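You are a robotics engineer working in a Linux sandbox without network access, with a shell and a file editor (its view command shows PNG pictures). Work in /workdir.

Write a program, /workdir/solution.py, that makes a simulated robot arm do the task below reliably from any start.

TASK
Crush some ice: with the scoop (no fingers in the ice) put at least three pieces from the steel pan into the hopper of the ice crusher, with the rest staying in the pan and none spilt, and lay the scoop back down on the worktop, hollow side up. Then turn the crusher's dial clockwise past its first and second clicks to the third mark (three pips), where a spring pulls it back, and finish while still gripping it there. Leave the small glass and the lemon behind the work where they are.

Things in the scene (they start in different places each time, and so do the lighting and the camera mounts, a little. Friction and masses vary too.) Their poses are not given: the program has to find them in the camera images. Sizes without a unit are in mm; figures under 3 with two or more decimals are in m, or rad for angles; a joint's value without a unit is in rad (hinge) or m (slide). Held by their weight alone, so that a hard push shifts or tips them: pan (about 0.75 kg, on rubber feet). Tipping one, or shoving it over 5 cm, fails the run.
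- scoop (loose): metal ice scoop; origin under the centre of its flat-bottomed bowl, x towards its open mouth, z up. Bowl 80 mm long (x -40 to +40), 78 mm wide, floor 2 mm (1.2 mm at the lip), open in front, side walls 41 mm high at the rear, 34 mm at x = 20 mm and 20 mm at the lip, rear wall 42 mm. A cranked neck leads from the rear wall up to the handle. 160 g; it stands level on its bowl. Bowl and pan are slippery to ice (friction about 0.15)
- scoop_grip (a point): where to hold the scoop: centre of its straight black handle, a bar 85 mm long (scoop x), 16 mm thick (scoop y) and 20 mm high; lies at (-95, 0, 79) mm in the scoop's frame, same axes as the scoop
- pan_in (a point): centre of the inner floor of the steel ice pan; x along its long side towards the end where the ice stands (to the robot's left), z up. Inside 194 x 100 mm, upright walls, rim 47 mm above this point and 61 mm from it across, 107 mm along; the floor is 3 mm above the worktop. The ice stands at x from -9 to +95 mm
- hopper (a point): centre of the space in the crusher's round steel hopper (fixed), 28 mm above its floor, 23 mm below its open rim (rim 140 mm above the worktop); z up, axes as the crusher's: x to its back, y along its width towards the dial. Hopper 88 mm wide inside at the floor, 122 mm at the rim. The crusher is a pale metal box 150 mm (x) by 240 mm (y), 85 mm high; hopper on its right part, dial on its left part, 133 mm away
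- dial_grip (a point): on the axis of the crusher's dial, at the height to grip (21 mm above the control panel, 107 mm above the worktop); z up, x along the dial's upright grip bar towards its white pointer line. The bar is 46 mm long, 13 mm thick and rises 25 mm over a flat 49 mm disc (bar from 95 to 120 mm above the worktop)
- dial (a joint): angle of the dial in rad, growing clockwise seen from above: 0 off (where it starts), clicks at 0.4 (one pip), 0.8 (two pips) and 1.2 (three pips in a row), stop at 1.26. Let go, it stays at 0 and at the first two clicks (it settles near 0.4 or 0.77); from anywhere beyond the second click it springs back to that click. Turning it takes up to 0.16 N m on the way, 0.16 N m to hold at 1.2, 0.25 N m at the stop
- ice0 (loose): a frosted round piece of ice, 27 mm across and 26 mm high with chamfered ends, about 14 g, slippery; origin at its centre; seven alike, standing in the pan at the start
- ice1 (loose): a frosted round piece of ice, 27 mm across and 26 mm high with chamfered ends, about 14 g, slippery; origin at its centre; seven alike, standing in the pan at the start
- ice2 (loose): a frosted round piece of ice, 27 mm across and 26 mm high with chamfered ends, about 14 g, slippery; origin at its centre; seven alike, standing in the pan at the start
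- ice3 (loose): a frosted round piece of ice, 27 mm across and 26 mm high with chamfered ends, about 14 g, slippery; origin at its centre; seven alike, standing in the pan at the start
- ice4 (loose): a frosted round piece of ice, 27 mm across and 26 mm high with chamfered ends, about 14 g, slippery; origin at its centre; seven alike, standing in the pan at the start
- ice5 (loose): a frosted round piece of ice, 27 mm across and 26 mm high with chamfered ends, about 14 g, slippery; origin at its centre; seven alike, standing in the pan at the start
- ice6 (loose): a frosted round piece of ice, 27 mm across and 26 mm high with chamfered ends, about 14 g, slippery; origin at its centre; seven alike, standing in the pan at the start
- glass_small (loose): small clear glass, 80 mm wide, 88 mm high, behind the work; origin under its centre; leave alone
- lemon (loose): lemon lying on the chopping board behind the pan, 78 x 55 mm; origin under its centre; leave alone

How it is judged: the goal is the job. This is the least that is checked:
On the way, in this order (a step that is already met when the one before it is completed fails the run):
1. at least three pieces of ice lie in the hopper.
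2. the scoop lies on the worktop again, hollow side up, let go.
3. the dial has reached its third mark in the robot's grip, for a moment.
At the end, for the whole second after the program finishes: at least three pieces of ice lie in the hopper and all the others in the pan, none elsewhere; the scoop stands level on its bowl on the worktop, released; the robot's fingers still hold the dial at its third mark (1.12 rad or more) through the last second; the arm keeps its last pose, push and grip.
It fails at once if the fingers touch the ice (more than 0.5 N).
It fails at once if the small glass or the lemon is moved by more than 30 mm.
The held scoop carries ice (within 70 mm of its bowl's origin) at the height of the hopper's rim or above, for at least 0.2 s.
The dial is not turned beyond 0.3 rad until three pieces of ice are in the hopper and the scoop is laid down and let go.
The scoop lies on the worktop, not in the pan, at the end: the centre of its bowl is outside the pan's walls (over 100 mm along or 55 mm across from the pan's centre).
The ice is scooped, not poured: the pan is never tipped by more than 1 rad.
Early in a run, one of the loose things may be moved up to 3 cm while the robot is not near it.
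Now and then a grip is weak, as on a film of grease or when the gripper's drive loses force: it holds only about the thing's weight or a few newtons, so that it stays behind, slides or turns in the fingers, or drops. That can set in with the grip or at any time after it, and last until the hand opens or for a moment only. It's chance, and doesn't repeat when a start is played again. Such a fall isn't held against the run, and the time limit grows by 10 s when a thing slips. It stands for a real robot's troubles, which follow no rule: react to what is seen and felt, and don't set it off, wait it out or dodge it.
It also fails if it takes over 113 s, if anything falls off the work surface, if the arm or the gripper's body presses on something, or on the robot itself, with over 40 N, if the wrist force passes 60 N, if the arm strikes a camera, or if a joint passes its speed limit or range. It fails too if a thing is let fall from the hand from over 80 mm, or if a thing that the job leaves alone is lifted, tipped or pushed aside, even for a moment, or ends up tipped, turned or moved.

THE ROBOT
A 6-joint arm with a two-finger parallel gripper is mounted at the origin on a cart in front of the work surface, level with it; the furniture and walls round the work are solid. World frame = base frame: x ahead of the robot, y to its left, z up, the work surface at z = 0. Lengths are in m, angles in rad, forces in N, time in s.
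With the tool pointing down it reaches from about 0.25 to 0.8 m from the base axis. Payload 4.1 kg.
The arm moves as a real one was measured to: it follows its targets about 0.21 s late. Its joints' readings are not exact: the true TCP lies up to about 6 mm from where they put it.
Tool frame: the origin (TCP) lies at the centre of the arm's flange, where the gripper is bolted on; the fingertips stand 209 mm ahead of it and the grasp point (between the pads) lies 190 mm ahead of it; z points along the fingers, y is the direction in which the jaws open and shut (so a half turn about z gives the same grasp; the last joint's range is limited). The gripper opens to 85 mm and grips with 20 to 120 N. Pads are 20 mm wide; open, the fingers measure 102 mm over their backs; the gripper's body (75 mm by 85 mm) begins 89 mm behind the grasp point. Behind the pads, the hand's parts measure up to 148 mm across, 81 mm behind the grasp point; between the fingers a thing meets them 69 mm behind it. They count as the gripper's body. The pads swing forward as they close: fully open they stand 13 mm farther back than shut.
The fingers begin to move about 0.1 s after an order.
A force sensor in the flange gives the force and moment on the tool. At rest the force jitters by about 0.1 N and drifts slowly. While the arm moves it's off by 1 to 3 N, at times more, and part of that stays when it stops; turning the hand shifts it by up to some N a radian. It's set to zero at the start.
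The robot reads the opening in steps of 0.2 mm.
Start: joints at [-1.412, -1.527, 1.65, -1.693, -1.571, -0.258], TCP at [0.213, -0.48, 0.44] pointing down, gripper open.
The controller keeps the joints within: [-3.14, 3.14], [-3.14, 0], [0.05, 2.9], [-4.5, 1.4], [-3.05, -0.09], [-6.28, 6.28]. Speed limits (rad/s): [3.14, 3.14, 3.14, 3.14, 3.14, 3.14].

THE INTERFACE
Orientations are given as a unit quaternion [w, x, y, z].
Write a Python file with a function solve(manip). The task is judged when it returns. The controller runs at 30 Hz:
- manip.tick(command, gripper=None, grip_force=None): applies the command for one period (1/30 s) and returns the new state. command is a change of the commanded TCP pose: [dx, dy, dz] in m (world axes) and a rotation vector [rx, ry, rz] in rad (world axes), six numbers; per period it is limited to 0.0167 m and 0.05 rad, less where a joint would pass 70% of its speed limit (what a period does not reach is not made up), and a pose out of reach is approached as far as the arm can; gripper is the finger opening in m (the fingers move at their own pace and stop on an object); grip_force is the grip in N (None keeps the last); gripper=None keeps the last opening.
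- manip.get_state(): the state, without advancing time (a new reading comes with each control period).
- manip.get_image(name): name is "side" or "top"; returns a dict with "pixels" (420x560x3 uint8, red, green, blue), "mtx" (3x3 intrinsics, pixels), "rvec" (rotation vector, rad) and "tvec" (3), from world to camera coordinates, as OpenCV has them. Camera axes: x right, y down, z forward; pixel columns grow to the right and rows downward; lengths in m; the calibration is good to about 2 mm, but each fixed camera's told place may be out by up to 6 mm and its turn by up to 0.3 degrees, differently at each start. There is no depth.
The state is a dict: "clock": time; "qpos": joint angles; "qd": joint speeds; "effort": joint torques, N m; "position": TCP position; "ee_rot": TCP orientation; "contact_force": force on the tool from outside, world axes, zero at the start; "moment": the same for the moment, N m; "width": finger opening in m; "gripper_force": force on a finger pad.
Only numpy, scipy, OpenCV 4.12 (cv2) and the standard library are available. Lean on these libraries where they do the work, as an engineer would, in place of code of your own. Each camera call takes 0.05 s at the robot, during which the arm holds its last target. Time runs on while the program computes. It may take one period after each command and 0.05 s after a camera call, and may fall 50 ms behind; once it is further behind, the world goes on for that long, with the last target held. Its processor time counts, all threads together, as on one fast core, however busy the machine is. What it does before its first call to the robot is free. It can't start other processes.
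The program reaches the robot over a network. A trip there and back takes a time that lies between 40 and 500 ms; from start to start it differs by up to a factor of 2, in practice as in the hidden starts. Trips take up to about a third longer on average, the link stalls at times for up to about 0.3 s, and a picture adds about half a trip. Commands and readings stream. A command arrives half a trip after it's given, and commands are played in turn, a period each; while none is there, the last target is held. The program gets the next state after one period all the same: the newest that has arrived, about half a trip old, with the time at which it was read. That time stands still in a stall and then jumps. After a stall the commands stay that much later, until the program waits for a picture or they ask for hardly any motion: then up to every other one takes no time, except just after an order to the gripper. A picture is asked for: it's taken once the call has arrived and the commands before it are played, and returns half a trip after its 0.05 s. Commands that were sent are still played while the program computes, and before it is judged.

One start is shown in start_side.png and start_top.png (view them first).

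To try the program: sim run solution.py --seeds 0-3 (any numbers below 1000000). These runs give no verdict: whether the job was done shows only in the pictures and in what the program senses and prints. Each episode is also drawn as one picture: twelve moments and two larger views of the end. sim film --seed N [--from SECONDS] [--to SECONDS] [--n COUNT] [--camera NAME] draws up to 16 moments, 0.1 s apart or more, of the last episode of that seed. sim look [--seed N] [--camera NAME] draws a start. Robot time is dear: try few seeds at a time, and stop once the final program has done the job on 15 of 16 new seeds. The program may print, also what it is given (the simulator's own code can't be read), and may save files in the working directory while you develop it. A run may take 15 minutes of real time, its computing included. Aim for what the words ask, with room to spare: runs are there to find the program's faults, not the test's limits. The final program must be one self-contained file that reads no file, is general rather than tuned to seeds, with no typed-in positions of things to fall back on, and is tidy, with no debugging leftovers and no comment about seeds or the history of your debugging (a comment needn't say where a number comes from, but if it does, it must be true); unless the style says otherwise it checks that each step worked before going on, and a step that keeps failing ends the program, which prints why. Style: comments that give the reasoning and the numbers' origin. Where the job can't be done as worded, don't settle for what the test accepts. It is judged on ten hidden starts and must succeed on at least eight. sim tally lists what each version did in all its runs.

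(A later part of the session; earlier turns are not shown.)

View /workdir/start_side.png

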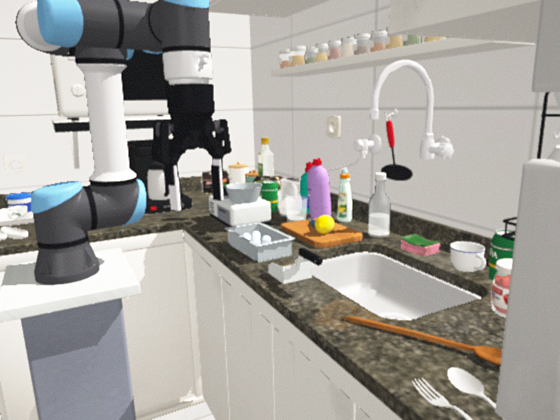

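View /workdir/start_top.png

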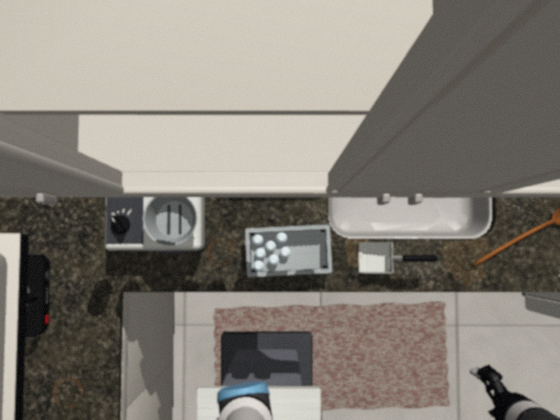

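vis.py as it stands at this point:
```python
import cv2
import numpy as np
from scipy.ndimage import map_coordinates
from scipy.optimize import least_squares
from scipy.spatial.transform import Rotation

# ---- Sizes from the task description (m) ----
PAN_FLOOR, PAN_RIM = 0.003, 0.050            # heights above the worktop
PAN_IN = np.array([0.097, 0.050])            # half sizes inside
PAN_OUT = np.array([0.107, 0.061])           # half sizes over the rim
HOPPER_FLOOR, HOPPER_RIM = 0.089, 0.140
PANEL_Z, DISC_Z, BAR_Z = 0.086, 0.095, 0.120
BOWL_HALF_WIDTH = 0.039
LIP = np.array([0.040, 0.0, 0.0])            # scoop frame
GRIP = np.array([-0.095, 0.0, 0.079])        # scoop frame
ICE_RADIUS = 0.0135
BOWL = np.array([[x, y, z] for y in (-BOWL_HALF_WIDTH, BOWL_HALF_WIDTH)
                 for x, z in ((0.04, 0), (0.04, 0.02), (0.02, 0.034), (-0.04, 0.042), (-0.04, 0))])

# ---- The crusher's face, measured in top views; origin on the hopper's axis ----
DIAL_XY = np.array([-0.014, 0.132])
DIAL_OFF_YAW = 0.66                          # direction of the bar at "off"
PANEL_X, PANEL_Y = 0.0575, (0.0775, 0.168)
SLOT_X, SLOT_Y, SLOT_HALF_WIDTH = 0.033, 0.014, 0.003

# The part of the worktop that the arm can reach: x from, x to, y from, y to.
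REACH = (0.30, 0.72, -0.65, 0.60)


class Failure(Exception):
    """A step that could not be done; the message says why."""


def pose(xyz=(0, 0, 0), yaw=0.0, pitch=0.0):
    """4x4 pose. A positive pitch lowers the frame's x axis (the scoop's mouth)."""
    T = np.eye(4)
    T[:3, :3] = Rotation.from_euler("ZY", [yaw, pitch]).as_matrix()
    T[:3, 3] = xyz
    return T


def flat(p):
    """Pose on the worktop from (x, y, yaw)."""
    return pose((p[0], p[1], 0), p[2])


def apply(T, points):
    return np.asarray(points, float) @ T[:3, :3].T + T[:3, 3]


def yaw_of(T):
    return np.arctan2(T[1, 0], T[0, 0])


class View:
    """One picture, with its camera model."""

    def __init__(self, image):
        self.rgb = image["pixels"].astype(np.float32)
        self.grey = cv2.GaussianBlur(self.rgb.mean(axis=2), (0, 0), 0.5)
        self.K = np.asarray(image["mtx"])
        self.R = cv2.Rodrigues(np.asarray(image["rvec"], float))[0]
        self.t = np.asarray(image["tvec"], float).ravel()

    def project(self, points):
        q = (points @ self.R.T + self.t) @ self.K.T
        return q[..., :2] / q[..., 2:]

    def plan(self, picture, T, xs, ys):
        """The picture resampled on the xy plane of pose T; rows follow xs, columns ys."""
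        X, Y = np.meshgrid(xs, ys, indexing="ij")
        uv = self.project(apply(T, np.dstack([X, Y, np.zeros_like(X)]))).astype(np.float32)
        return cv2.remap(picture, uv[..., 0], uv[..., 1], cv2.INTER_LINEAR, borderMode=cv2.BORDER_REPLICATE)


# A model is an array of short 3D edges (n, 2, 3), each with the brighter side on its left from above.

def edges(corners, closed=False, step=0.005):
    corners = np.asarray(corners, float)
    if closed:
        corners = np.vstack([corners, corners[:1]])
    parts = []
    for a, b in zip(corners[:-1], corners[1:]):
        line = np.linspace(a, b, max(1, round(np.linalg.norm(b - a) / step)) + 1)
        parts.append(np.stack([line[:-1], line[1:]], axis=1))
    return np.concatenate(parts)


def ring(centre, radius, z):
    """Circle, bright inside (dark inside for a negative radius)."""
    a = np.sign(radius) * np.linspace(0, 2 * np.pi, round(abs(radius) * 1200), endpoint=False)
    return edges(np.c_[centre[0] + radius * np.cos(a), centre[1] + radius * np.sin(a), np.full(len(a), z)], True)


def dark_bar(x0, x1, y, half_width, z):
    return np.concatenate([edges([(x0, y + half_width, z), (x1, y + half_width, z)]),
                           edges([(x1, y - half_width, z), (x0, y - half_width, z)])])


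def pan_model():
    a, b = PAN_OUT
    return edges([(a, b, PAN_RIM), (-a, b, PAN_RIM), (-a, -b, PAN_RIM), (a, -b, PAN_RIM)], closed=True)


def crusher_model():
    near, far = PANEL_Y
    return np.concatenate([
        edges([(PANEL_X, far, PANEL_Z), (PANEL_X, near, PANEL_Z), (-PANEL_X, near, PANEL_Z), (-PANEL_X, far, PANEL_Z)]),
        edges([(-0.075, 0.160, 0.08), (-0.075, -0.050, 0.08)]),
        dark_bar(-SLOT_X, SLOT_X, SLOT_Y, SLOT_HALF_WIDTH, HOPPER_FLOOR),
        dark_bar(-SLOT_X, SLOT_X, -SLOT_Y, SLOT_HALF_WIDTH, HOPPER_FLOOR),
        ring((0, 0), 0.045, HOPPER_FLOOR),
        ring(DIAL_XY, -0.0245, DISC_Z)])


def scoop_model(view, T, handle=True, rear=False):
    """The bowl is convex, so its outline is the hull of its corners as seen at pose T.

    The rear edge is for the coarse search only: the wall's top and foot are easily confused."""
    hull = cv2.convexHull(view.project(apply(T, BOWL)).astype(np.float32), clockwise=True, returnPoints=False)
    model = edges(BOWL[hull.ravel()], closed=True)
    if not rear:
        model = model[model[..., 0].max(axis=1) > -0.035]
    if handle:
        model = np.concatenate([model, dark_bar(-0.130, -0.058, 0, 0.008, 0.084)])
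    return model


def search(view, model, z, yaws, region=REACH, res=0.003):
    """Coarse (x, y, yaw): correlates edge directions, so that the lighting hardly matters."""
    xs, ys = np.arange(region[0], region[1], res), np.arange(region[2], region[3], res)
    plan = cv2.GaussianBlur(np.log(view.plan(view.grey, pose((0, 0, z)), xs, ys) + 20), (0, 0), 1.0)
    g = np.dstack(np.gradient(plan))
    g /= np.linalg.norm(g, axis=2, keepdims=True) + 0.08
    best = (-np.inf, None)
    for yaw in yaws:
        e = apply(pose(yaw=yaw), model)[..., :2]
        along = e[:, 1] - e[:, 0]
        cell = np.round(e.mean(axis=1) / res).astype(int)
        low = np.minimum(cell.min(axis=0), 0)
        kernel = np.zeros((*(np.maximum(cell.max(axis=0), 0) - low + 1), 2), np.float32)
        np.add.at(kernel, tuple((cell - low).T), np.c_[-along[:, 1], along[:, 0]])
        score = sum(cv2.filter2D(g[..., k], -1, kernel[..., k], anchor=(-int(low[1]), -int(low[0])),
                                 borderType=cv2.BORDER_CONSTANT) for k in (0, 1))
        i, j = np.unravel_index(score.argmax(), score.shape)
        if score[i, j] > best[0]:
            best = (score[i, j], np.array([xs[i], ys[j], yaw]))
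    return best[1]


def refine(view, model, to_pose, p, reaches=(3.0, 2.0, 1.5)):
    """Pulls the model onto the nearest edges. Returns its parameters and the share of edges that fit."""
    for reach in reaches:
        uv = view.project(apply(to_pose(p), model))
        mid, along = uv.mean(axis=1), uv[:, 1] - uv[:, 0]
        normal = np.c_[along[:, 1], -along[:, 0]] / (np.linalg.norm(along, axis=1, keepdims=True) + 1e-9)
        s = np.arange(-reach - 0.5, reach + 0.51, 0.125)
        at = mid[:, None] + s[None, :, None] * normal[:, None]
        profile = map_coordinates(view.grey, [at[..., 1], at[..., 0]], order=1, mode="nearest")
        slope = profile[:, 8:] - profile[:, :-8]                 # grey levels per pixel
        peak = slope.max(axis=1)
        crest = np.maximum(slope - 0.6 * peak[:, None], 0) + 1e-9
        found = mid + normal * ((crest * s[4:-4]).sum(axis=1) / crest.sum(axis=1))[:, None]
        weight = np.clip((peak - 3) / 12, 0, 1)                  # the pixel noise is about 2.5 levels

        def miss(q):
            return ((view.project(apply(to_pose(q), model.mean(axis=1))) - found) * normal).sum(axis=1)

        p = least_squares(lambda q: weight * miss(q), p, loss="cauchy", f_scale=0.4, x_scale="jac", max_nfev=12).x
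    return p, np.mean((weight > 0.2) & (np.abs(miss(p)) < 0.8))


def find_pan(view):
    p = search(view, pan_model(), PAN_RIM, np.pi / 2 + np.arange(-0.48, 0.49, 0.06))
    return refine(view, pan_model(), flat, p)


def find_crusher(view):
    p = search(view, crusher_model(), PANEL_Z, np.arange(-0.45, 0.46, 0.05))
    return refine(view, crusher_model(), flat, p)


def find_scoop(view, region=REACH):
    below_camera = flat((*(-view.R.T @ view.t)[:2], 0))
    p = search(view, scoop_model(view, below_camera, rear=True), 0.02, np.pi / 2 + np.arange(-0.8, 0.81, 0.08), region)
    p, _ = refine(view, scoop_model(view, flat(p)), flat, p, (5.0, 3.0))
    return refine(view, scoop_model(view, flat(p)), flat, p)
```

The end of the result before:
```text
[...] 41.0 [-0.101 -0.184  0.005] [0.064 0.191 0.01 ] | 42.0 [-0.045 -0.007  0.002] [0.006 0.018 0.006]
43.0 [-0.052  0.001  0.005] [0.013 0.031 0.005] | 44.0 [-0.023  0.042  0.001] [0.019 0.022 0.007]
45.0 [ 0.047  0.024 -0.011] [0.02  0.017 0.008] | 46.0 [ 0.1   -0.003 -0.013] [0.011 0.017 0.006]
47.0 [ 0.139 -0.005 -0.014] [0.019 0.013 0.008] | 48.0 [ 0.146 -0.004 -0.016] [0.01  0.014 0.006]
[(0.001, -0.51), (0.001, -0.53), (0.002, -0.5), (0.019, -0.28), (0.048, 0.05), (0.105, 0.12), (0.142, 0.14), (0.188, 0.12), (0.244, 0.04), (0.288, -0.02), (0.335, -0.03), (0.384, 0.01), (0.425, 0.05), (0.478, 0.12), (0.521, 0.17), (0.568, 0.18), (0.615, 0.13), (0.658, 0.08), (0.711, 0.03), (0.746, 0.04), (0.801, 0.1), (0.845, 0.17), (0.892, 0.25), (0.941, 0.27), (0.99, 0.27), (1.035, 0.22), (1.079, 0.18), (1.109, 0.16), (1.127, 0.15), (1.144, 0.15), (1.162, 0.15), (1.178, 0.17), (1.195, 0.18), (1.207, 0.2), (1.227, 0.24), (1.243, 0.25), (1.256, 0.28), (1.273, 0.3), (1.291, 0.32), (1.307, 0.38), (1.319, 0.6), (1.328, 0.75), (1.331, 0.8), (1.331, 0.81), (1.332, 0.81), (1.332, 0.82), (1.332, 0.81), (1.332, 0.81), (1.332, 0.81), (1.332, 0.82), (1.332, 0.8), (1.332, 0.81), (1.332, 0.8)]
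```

```bash
cd /workdir; sed -i 's/^DIAL_OFF_YAW = 0.66 /DIAL_OFF_YAW = 0.62 /' vis.py; cat > vis2.py <<'E'


# ---- The scoop in any attitude (after a slip), from both cameras ----

def scoop_poses(p):
    """Poses from rows of (handle centre x, y, z, yaw, pitch, roll)."""
    T = np.tile(np.eye(4), (len(p), 1, 1))
    T[:, :3, :3] = Rotation.from_euler("ZYX", p[:, 3:]).as_matrix()
    T[:, :3, 3] = p[:, :3] - T[:, :3, :3] @ GRIP
    return T


def sample(picture, uv):
    uv = uv.astype(np.float32)
    return cv2.remap(picture, uv[..., 0], uv[..., 1], cv2.INTER_LINEAR, borderMode=cv2.BORDER_REPLICATE)


def scoop_score(view, poses):
    """How well each pose explains the picture: a black handle of the right size plus the bowl's edges."""
    def seen(points):
        return view.project(np.asarray(points) @ poses[:, :3, :3].transpose(0, 2, 1) + poses[:, None, :3, 3])

    def unit(v):
        return v / (np.linalg.norm(v, axis=-1, keepdims=True) + 1e-6)

    light = np.log(view.grey + 15)
    axis = seen(GRIP + np.outer(np.linspace(-0.037, 0.037, 8), (1, 0, 0)))
    along = unit(axis[:, -1:] - axis[:, :1])
    depth = (poses[:, :3, 3] @ view.R.T + view.t)[:, 2, None, None]
    pixels_per_m = view.K[0, 0] / depth
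    across = along[..., ::-1] * (1, -1) * pixels_per_m
    core = np.max([sample(light, axis + k * across) for k in (-0.004, 0, 0.004)], axis=0)
    flanks = np.minimum(sample(light, axis + 0.014 * across), sample(light, axis - 0.014 * across))
    ends = sample(light, axis[:, [0, -1]] + along * pixels_per_m * np.array([[-0.012], [0.012]])) - core[:, [0, -1]]
    black = np.clip(np.log(55) - core, -0.3, 0.3)        # the handle is below grey level 40 in any light
    handle = (np.clip(flanks - core, -0.2, 0.5) + black).mean(axis=1) + 0.4 * np.clip(ends, 0, 0.5).mean(axis=1)

    wire = np.concatenate([edges(BOWL[:5], True, 0.012), edges(BOWL[5:], True, 0.012)]
                          + [edges(BOWL[[k, k + 5]], step=0.008) for k in (0, 3, 4)])
    a, b = seen(wire[:, 0]), seen(wire[:, 1])
    g = np.dstack(np.gradient(cv2.GaussianBlur(view.grey, (0, 0), 0.7))[::-1])
    g = sample(g / (np.linalg.norm(g, axis=2, keepdims=True) + 5), (a + b) / 2)
    t = unit(b - a)
    bowl = np.abs(g[..., 0] * t[..., 1] - g[..., 1] * t[..., 0]) - np.abs((g * t).sum(axis=-1))
    pale = np.clip(sample(light, seen(0.6 * BOWL)) - np.log(100), -0.5, 0)
    return handle + bowl.mean(axis=1) + pale.mean(axis=1)
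E
cat > job.py <<'E'


# ---- Motion ----

DT = 1 / 30
GRASP_DEPTH = 0.190                          # flange to grasp point
TIP = 0.019                                  # grasp point to fingertips
DOWN = np.diag([-1.0, 1.0, -1.0, 1.0])       # hand pointing down, jaws across the x axis
HAND_MOMENT = 1.72                           # measured: N m of the hand's own weight when held level


class Slip(Exception):
    """The thing in the hand is no longer where it was gripped."""


class Arm:
    """Streams smooth moves and keeps the commanded pose of the grasp point in `target`."""

    def __init__(self, manip):
        self.manip = manip
        self.state = manip.get_state()
        self.target = self.measured()
        self.moments = deque([self.state["moment"]], maxlen=12)
        self.grip = 0.0                      # force of the grip being watched, 0 for none

    def measured(self):
        T = np.eye(4)
        T[:3, :3] = Rotation.from_quat(self.state["ee_rot"], scalar_first=True).as_matrix()
        T[:3, 3] = self.state["position"]
        return T @ pose((0, 0, GRASP_DEPTH))

    def moment(self, readings=3):
        """Mean flange moment less the hand's weight. It is far steadier than the force reading."""
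        return np.mean(list(self.moments)[-readings:], axis=0)

    def step(self, T, **order):
        old, new = (X @ pose((0, 0, -GRASP_DEPTH)) for X in (self.target, T))
        turn = Rotation.from_matrix(new[:3, :3] @ old[:3, :3].T).as_rotvec()
        self.state = self.manip.tick(np.r_[new[:3, 3] - old[:3, 3], turn], **order)
        self.target = T
        self.moments.append(self.state["moment"] - np.cross(self.measured()[:3, 2], (0, 0, -HAND_MOMENT)))
        if self.grip and (self.state["gripper_force"] < 0.5 * self.grip or self.state["width"] < 0.004):
            raise Slip("the grip has given way")

    def wait(self, seconds):
        for _ in range(round(seconds / DT)):
            self.step(self.target)

    def move(self, goal, frame=np.eye(4), speed=0.3, spin=0.9, until=None):
        """Takes `frame` (fixed to the hand) straight to `goal`; True if `until` cut the move short.

        The peak speeds keep the flange within the controller's 0.5 m/s and 1.5 rad/s."""
        start = self.target @ frame
        shift = goal[:3, 3] - start[:3, 3]
        turn = Rotation.from_matrix(goal[:3, :3] @ start[:3, :3].T).as_rotvec()
        length, angle = np.linalg.norm(shift), np.linalg.norm(turn)
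        lever = np.linalg.norm(frame[:3, 3] + (0, 0, GRASP_DEPTH))
        n = int(np.ceil(max(length / speed, angle / spin, (length + lever * angle) / 0.48, 0.2) * 1.5 / DT))
        for k in range(1, n + 1):
            s = (k / n) ** 2 * (3 - 2 * k / n)
            T = np.eye(4)
            T[:3, :3] = Rotation.from_rotvec(s * turn).as_matrix() @ start[:3, :3]
            T[:3, 3] = start[:3, 3] + s * shift
            self.step(T @ np.linalg.inv(frame))
            if until and until():
                return True
        return False

    def settle(self):
        """Waits for the readings to catch up with the commands."""
        for _ in range(round(2.5 / DT)):
            self.step(self.target)
            miss = np.linalg.norm(self.measured()[:3, 3] - self.target[:3, 3])
            if miss < 0.0005 and np.abs(self.state["qd"]).max() < 0.012:
                return
        if miss > 0.005:
            raise Failure("the arm does not reach its target")

    def open(self, width):
        self.grip = 0.0
        self.step(self.target, gripper=width)
        for _ in range(round(2.5 / DT)):
            if abs(self.state["width"] - width) < 0.003:
                return
            self.step(self.target)
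        raise Failure("the hand does not open")

    def close(self, force):
        """Shuts the hand and from then on watches the grip."""
        self.step(self.target, gripper=0.0, grip_force=force)
        for _ in range(round(1.8 / DT)):
            if self.state["gripper_force"] > 0.8 * force:
                break
            self.step(self.target)
        self.grip = force
        self.wait(0.2)

    def look(self, name="top"):
        return View(self.manip.get_image(name))


# ---- The job ----

LEAN = 0.25                                  # the hand leans back on the handle, out of the top camera's way
HAND_ON_SCOOP = pose(GRIP, pitch=-LEAN) @ DOWN
STROKE_PITCH = 0.07                          # only the lip is on the floor
CARRY_PITCH = -0.25                          # well past the ice's friction angle of 0.15
CARRY_Z = HOPPER_RIM + 0.033                 # of the lip; the heel hangs 20 mm lower


def up(height):
    return pose((0, 0, height))


def fingertip_shift(view, hand):
    """How far ahead of the told pose the camera sees the tips of the two pale fingers."""
    ahead = np.cross(hand[:3, 1], (0, 0, 1))
    s = np.arange(-0.024, 0.024, 0.0005)
    tips = apply(hand, [(-0.010, -0.0115, TIP), (-0.010, 0.0115, TIP)])
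    profile = sample(view.grey, view.project(tips[:, None] + s[:, None] * ahead)).mean(axis=0)
    fall = profile[:-8] - profile[8:]
    if fall.max() < 10:
        return 0.0
    crest = np.maximum(fall - 0.6 * fall.max(), 0) * (np.abs(np.arange(len(fall)) - fall.argmax()) < 8)
    return crest @ s[4:-4] / crest.sum()


class Job:
    def __init__(self, manip):
        self.arm = Arm(manip)
        self.mark = manip.mark
        self.first = self.arm.look()
        self.crusher = flat(find_crusher(self.first)[0])
        self.pan = flat(find_pan(self.first)[0])
        self.home = flat(find_scoop(self.first)[0])

    def take_scoop(self):
        arm = self.arm
        self.mark('take')
        arm.move(up(0.05) @ self.home @ HAND_ON_SCOOP)
        for height in (0.05, 0, 0, 0):
            arm.settle()
            self.home = flat(find_scoop(arm.look())[0])
            grasp = self.home @ HAND_ON_SCOOP
            miss = grasp[:3, 3] - arm.target[:3, 3]
            if np.linalg.norm(miss) < 0.006:
                break
            if height and np.linalg.norm(miss[:2]) > 0.01:
                arm.move(up(height) @ grasp)
            arm.move(grasp, speed=0.15)
        arm.wait(0.2)
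        empty = arm.moment(6)
        arm.close(100)
        view = arm.look()
        self.rest = arm.target
        told = arm.target @ np.linalg.inv(HAND_ON_SCOOP)
        yaw = yaw_of(told)
        p, q = refine(view, scoop_model(view, self.home), lambda p: flat((*p, yaw)), find_scoop(view)[0][:2])
        along, across, _ = apply(np.linalg.inv(told), (*p, 0))
        ahead = fingertip_shift(view, pose(told[:3, 1] * across) @ arm.target)
        print('along, across, ahead', along, across, ahead, q)
        self.bias = pose(-told[:3, 1] * across - told[:3, 0] * ahead)
        self.lip = np.linalg.inv(HAND_ON_SCOOP) @ pose(LIP + (along - ahead, 0, 0))
        self.pan = flat(find_pan(view)[0])
        arm.move(up(0.015) @ arm.target, speed=0.1)
        arm.settle()
        arm.wait(0.1)
        weight = (arm.moment(5) - empty) @ told[:3, 1]
        print('weight', weight)
        if weight < 0.11:
            raise Slip("the scoop stayed behind")

    def in_pan(self, x, y, z, yaw=0.0, pitch=STROKE_PITCH):
        return self.bias @ self.pan @ pose((x, y, z), yaw, pitch)

    def enter_pan(self):
        arm = self.arm
        self.mark('enter')
        if arm.target[2, 3] < 0.14:
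            arm.move(up(0.14 - arm.target[2, 3]) @ arm.target)
        arm.move(self.in_pan(-0.022, -0.004, 0.070, pitch=0.6), self.lip)
        arm.move(self.in_pan(-0.020, -0.006, 0.012, pitch=0.6), self.lip, speed=0.12)
        arm.move(self.in_pan(0.008, -0.007, 0.007), self.lip, speed=0.08, spin=0.6)

    def stroke(self):
        arm = self.arm
        arm.settle()
        arm.wait(0.2)
        self.mark('touch')
        side = self.pan[:3, 1]
        free = arm.moment(8) @ side
        for _ in range(90):
            arm.step(up(-0.004 * DT) @ arm.target)
            press = free - arm.moment(2) @ side
            if press > 0.08:
                break
        else:
            raise Slip("the lip does not meet the pan's floor")
        z = (arm.measured() @ self.lip)[2, 3] + press / 300
        print('floor', z)
        x, t = 0.008, 0.0
        arm.move(self.in_pan(x, -0.007, z), self.lip)
        self.mark('stroke')
        to_hand = np.linalg.inv(self.lip)

        def advance(x):
            push = (arm.moment() @ side - free) / 0.27
            return x + DT * np.clip(np.interp(x, (0.028, 0.036), (0.016, 0.009)) * (1 - push / 2.5), -0.004, 0.016)

        while t < 14:
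            t += DT
            x = advance(x)
            w = np.clip(1.3 * np.sin(2 * np.pi * t / 1.6 - 0.55), -1, 1)
            arm.step(self.in_pan(x, 0.010 * w, z, 0.07 * w) @ to_hand)
            if x > 0.062 and abs(w) == 1:
                view = arm.look()
                model = pan_model()
                pan = self.pan
                (shove,), q = refine(view, model[model[:, 0, 0] > 0.02], lambda p: pan @ pose((p[0], 0, 0)), [0.0], (6.0, 3.0, 1.5))
                print('t', t, 'x', x, 'shove', shove, q)
                self.pan = pan @ pose((shove, 0, 0))
                x -= shove
                if x > 0.058:
                    break
        else:
            return False
        self.mark('press')
        arm.move(self.in_pan(x, 0.010 * w, z), self.lip, spin=0.2)
        for _ in range(round(3 / DT)):
            x += 0.007 * DT
            arm.step(self.in_pan(x, 0.010 * w, z) @ to_hand)
            if x > 0.076 or (arm.moment() @ side - free) / 0.27 > 2.5:
                break
        print('end x', x)
        self.mark('tilt')
        arm.move(self.in_pan(x - 0.001, 0.009 * w, z + 0.001, pitch=0), self.lip, spin=0.25)
        arm.look()
        arm.move(self.in_pan(x - 0.003, 0.006 * w, z + 0.028, pitch=CARRY_PITCH), self.lip, speed=0.06, spin=0.4)
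        arm.move(self.in_pan(x - 0.015, 0, 0.075, pitch=CARRY_PITCH), self.lip, speed=0.15)
        arm.settle()
        arm.look()
        arm.look('side')
        return True

    def pour(self):
        arm = self.arm
        self.mark('carry')
        arm.move(up(CARRY_Z - (arm.target @ self.lip)[2, 3]) @ arm.target, speed=0.25)
        hopper = pose((self.bias @ self.crusher)[:3, 3], np.pi / 2)
        arm.move(hopper @ pose((-0.025, 0, CARRY_Z), pitch=CARRY_PITCH), self.lip, speed=0.25)
        self.mark('pour')
        arm.move(hopper @ pose((-0.025, 0, HOPPER_RIM + 0.010), pitch=0.08), self.lip, spin=0.6)
        arm.move(hopper @ pose((-0.025, 0, HOPPER_RIM + 0.004), pitch=0.5), self.lip, spin=0.35)
        arm.wait(0.3)
        self.mark('back')
        arm.move(hopper @ pose((-0.06, 0, HOPPER_RIM + 0.025), pitch=0.1), self.lip)
        arm.move(self.in_pan(-0.03, 0, 0.12, pitch=0), self.lip)

    def lay_down(self):
        arm = self.arm
        self.mark('lay')
        arm.move(up(0.065) @ self.rest)
        arm.move(up(0.010) @ self.rest, speed=0.15)
        arm.move(up(0.001) @ self.rest, speed=0.03)
        arm.settle()
        arm.open(0.065)
        arm.move(up(0.14) @ self.rest)
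        arm.settle()
        arm.look()

    def turn_dial(self):
        arm = self.arm
        self.mark('todial')
        off = self.bias @ self.crusher @ pose((*DIAL_XY, DISC_Z + 0.008 + TIP), DIAL_OFF_YAW) @ DOWN
        centre = off[:3, 3].copy()

        def hand(angle):
            T = pose(yaw=-angle) @ off
            T[:3, 3] = centre
            return T

        arm.move(up(0.07) @ hand(0.02))
        arm.move(hand(0.02), speed=0.12)
        arm.settle()
        arm.wait(0.2)
        self.mark('dial')
        free = arm.moment(8)

        def comply(angle, **order):
            M = arm.moment() - free
            force = np.array([-M[1], M[0]]) / 0.2
            centre[:2] += (arm.measured()[:2, 3] + force / 6000 - centre[:2]) * 0.12
            arm.step(hand(angle), **order)
            return M[2]

        for width in np.linspace(0.040, 0.010, 36):
            comply(0.02, gripper=width, grip_force=20)
        for _ in range(24):
            comply(0.02, gripper=0.0, grip_force=50)
        print('shift0', centre - off[:3, 3], arm.state['width'])
        arm.grip = 50
        for s in np.linspace(0, 1, 130):
            torque = comply(0.02 + 1.19 * s * s * (3 - 2 * s))
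        for _ in range(36):
            torque = comply(1.21)
        print('shift', centre - off[:3, 3], torque, arm.state['width'])


def solve(manip):
    job = Job(manip)
    try:
        for k in range(3):
            try:
                job.take_scoop()
                break
            except Slip as e:
                print(e)
                job.arm.grip = 0
                job.arm.move(job.rest, speed=.05); job.arm.settle()
                job.arm.open(.085)
        job.enter_pan()
        if job.stroke():
            job.pour()
        job.arm.settle(); job.arm.look()
        job.lay_down()
        job.turn_dial()
    except Slip as e:
        print('SLIP', e, job.arm.state['clock'])
        job.arm.grip = 0; job.arm.wait(1.5); job.arm.look(); job.arm.look('side')
        print(job.arm.state['width'], job.arm.state['gripper_force'])
E
sed -i '1i from collections import deque\n' vis.py
cat vis.py vis2.py job.py log.py > t.py; sim run t.py --seeds 2-5
```

```text
seed 2: ran (61.05 s, 1.55 s of it while the program computed)
  peaks (forces smoothed over 0.04 s; joint_speed as a share of its limit): {'wrist_N': 12.47, 'joint_speed': 0.3}
  printed:
    along, across, ahead 0.0007681095991477482 -0.00619717848150847 -0.002409265077920774 0.6125
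    the grip has given way
    along, across, ahead 0.000780068973268766 -0.006521710800936331 -0.002301790775500848 0.5875
    weight 0.1970313692896738
    floor 0.0034951595390129327
    t 5.166666666666658 x 0.06346487164958871 shove 0.0006732025058917365 1.0
    end x 0.07539166914369708
    shift0 [ 0.00216773 -0.00307205  0.        ] 0.009164
    shift [ 0.00273207 -0.00838975  0.        ] 0.13958156842943067 0.009164
    runs/r006_4174.pkl
seed 3: ran (52.56 s, 1.0 s of it while the program computed)
  peaks (forces smoothed over 0.04 s; joint_speed as a share of its limit): {'wrist_N': 16.28, 'joint_speed': 0.31}
  printed:
    along, across, ahead 0.0005501159838011138 -0.0017792160016764091 -0.01053838416390298 0.49411764705882355
    weight 0.2817079430233952
    floor 0.003533950261527274
    t 5.166666666666658 x 0.06343212251633532 shove 0.00046674306755744265 1.0
    end x 0.07393204611544464
    shift0 [ 0.00236136 -0.00387326  0.        ] 0.009164
    shift [ 0.00162922 -0.00899385  0.        ] 0.16470224793909274 0.009164
    runs/r005_1512.pkl
seed 4: ran (53.02 s, 1.17 s of it while the program computed)
  peaks (forces smoothed over 0.04 s; joint_speed as a share of its limit): {'wrist_N': 10.17, 'joint_speed': 0.31}
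  printed:
    along, across, ahead 0.0007231845356642785 0.0036517330803021997 0.0 0.49411764705882355
    weight 0.2540340562090638
    floor 0.003939964863206007
    t 5.166666666666658 x 0.06218741338303872 shove -0.00035063323843550055 1.0
    end x 0.07537137995480767
    shift0 [-0.00122567  0.00179269  0.        ] 0.009164
    shift [-0.0012237  -0.00311557  0.        ] 0.21570021483356774 0.009164
    runs/r003_3718.pkl
seed 5: ran (52.88 s, 1.02 s of it while the program computed)
  peaks (forces smoothed over 0.04 s; joint_speed as a share of its limit): {'wrist_N': 8.5, 'joint_speed': 0.34}
  printed:
    along, across, ahead 0.0006608952006542101 -0.002741509794334296 0.0 0.7058823529411765
    weight 0.2821106489648705
    floor 0.003176790431708725
    t 5.966666666666655 x 0.06319120230210162 shove 0.0019889280645817202 1.0
    end x 0.07613560757085336
    shift0 [-0.00095078  0.0013534   0.        ] 0.009164
    shift [-0.00102123 -0.00053239  0.        ] 0.2992435794399649 0.009164
    runs/r004_2491.pkl
seed 2 drawn, picture: /workdir/pics/film_13_2.png
seed 3 drawn, picture: /workdir/pics/film_13_3.png
seed 4 drawn, picture: /workdir/pics/film_13_4.png
seed 5 drawn, picture: /workdir/pics/film_13_5.png
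4 run
```

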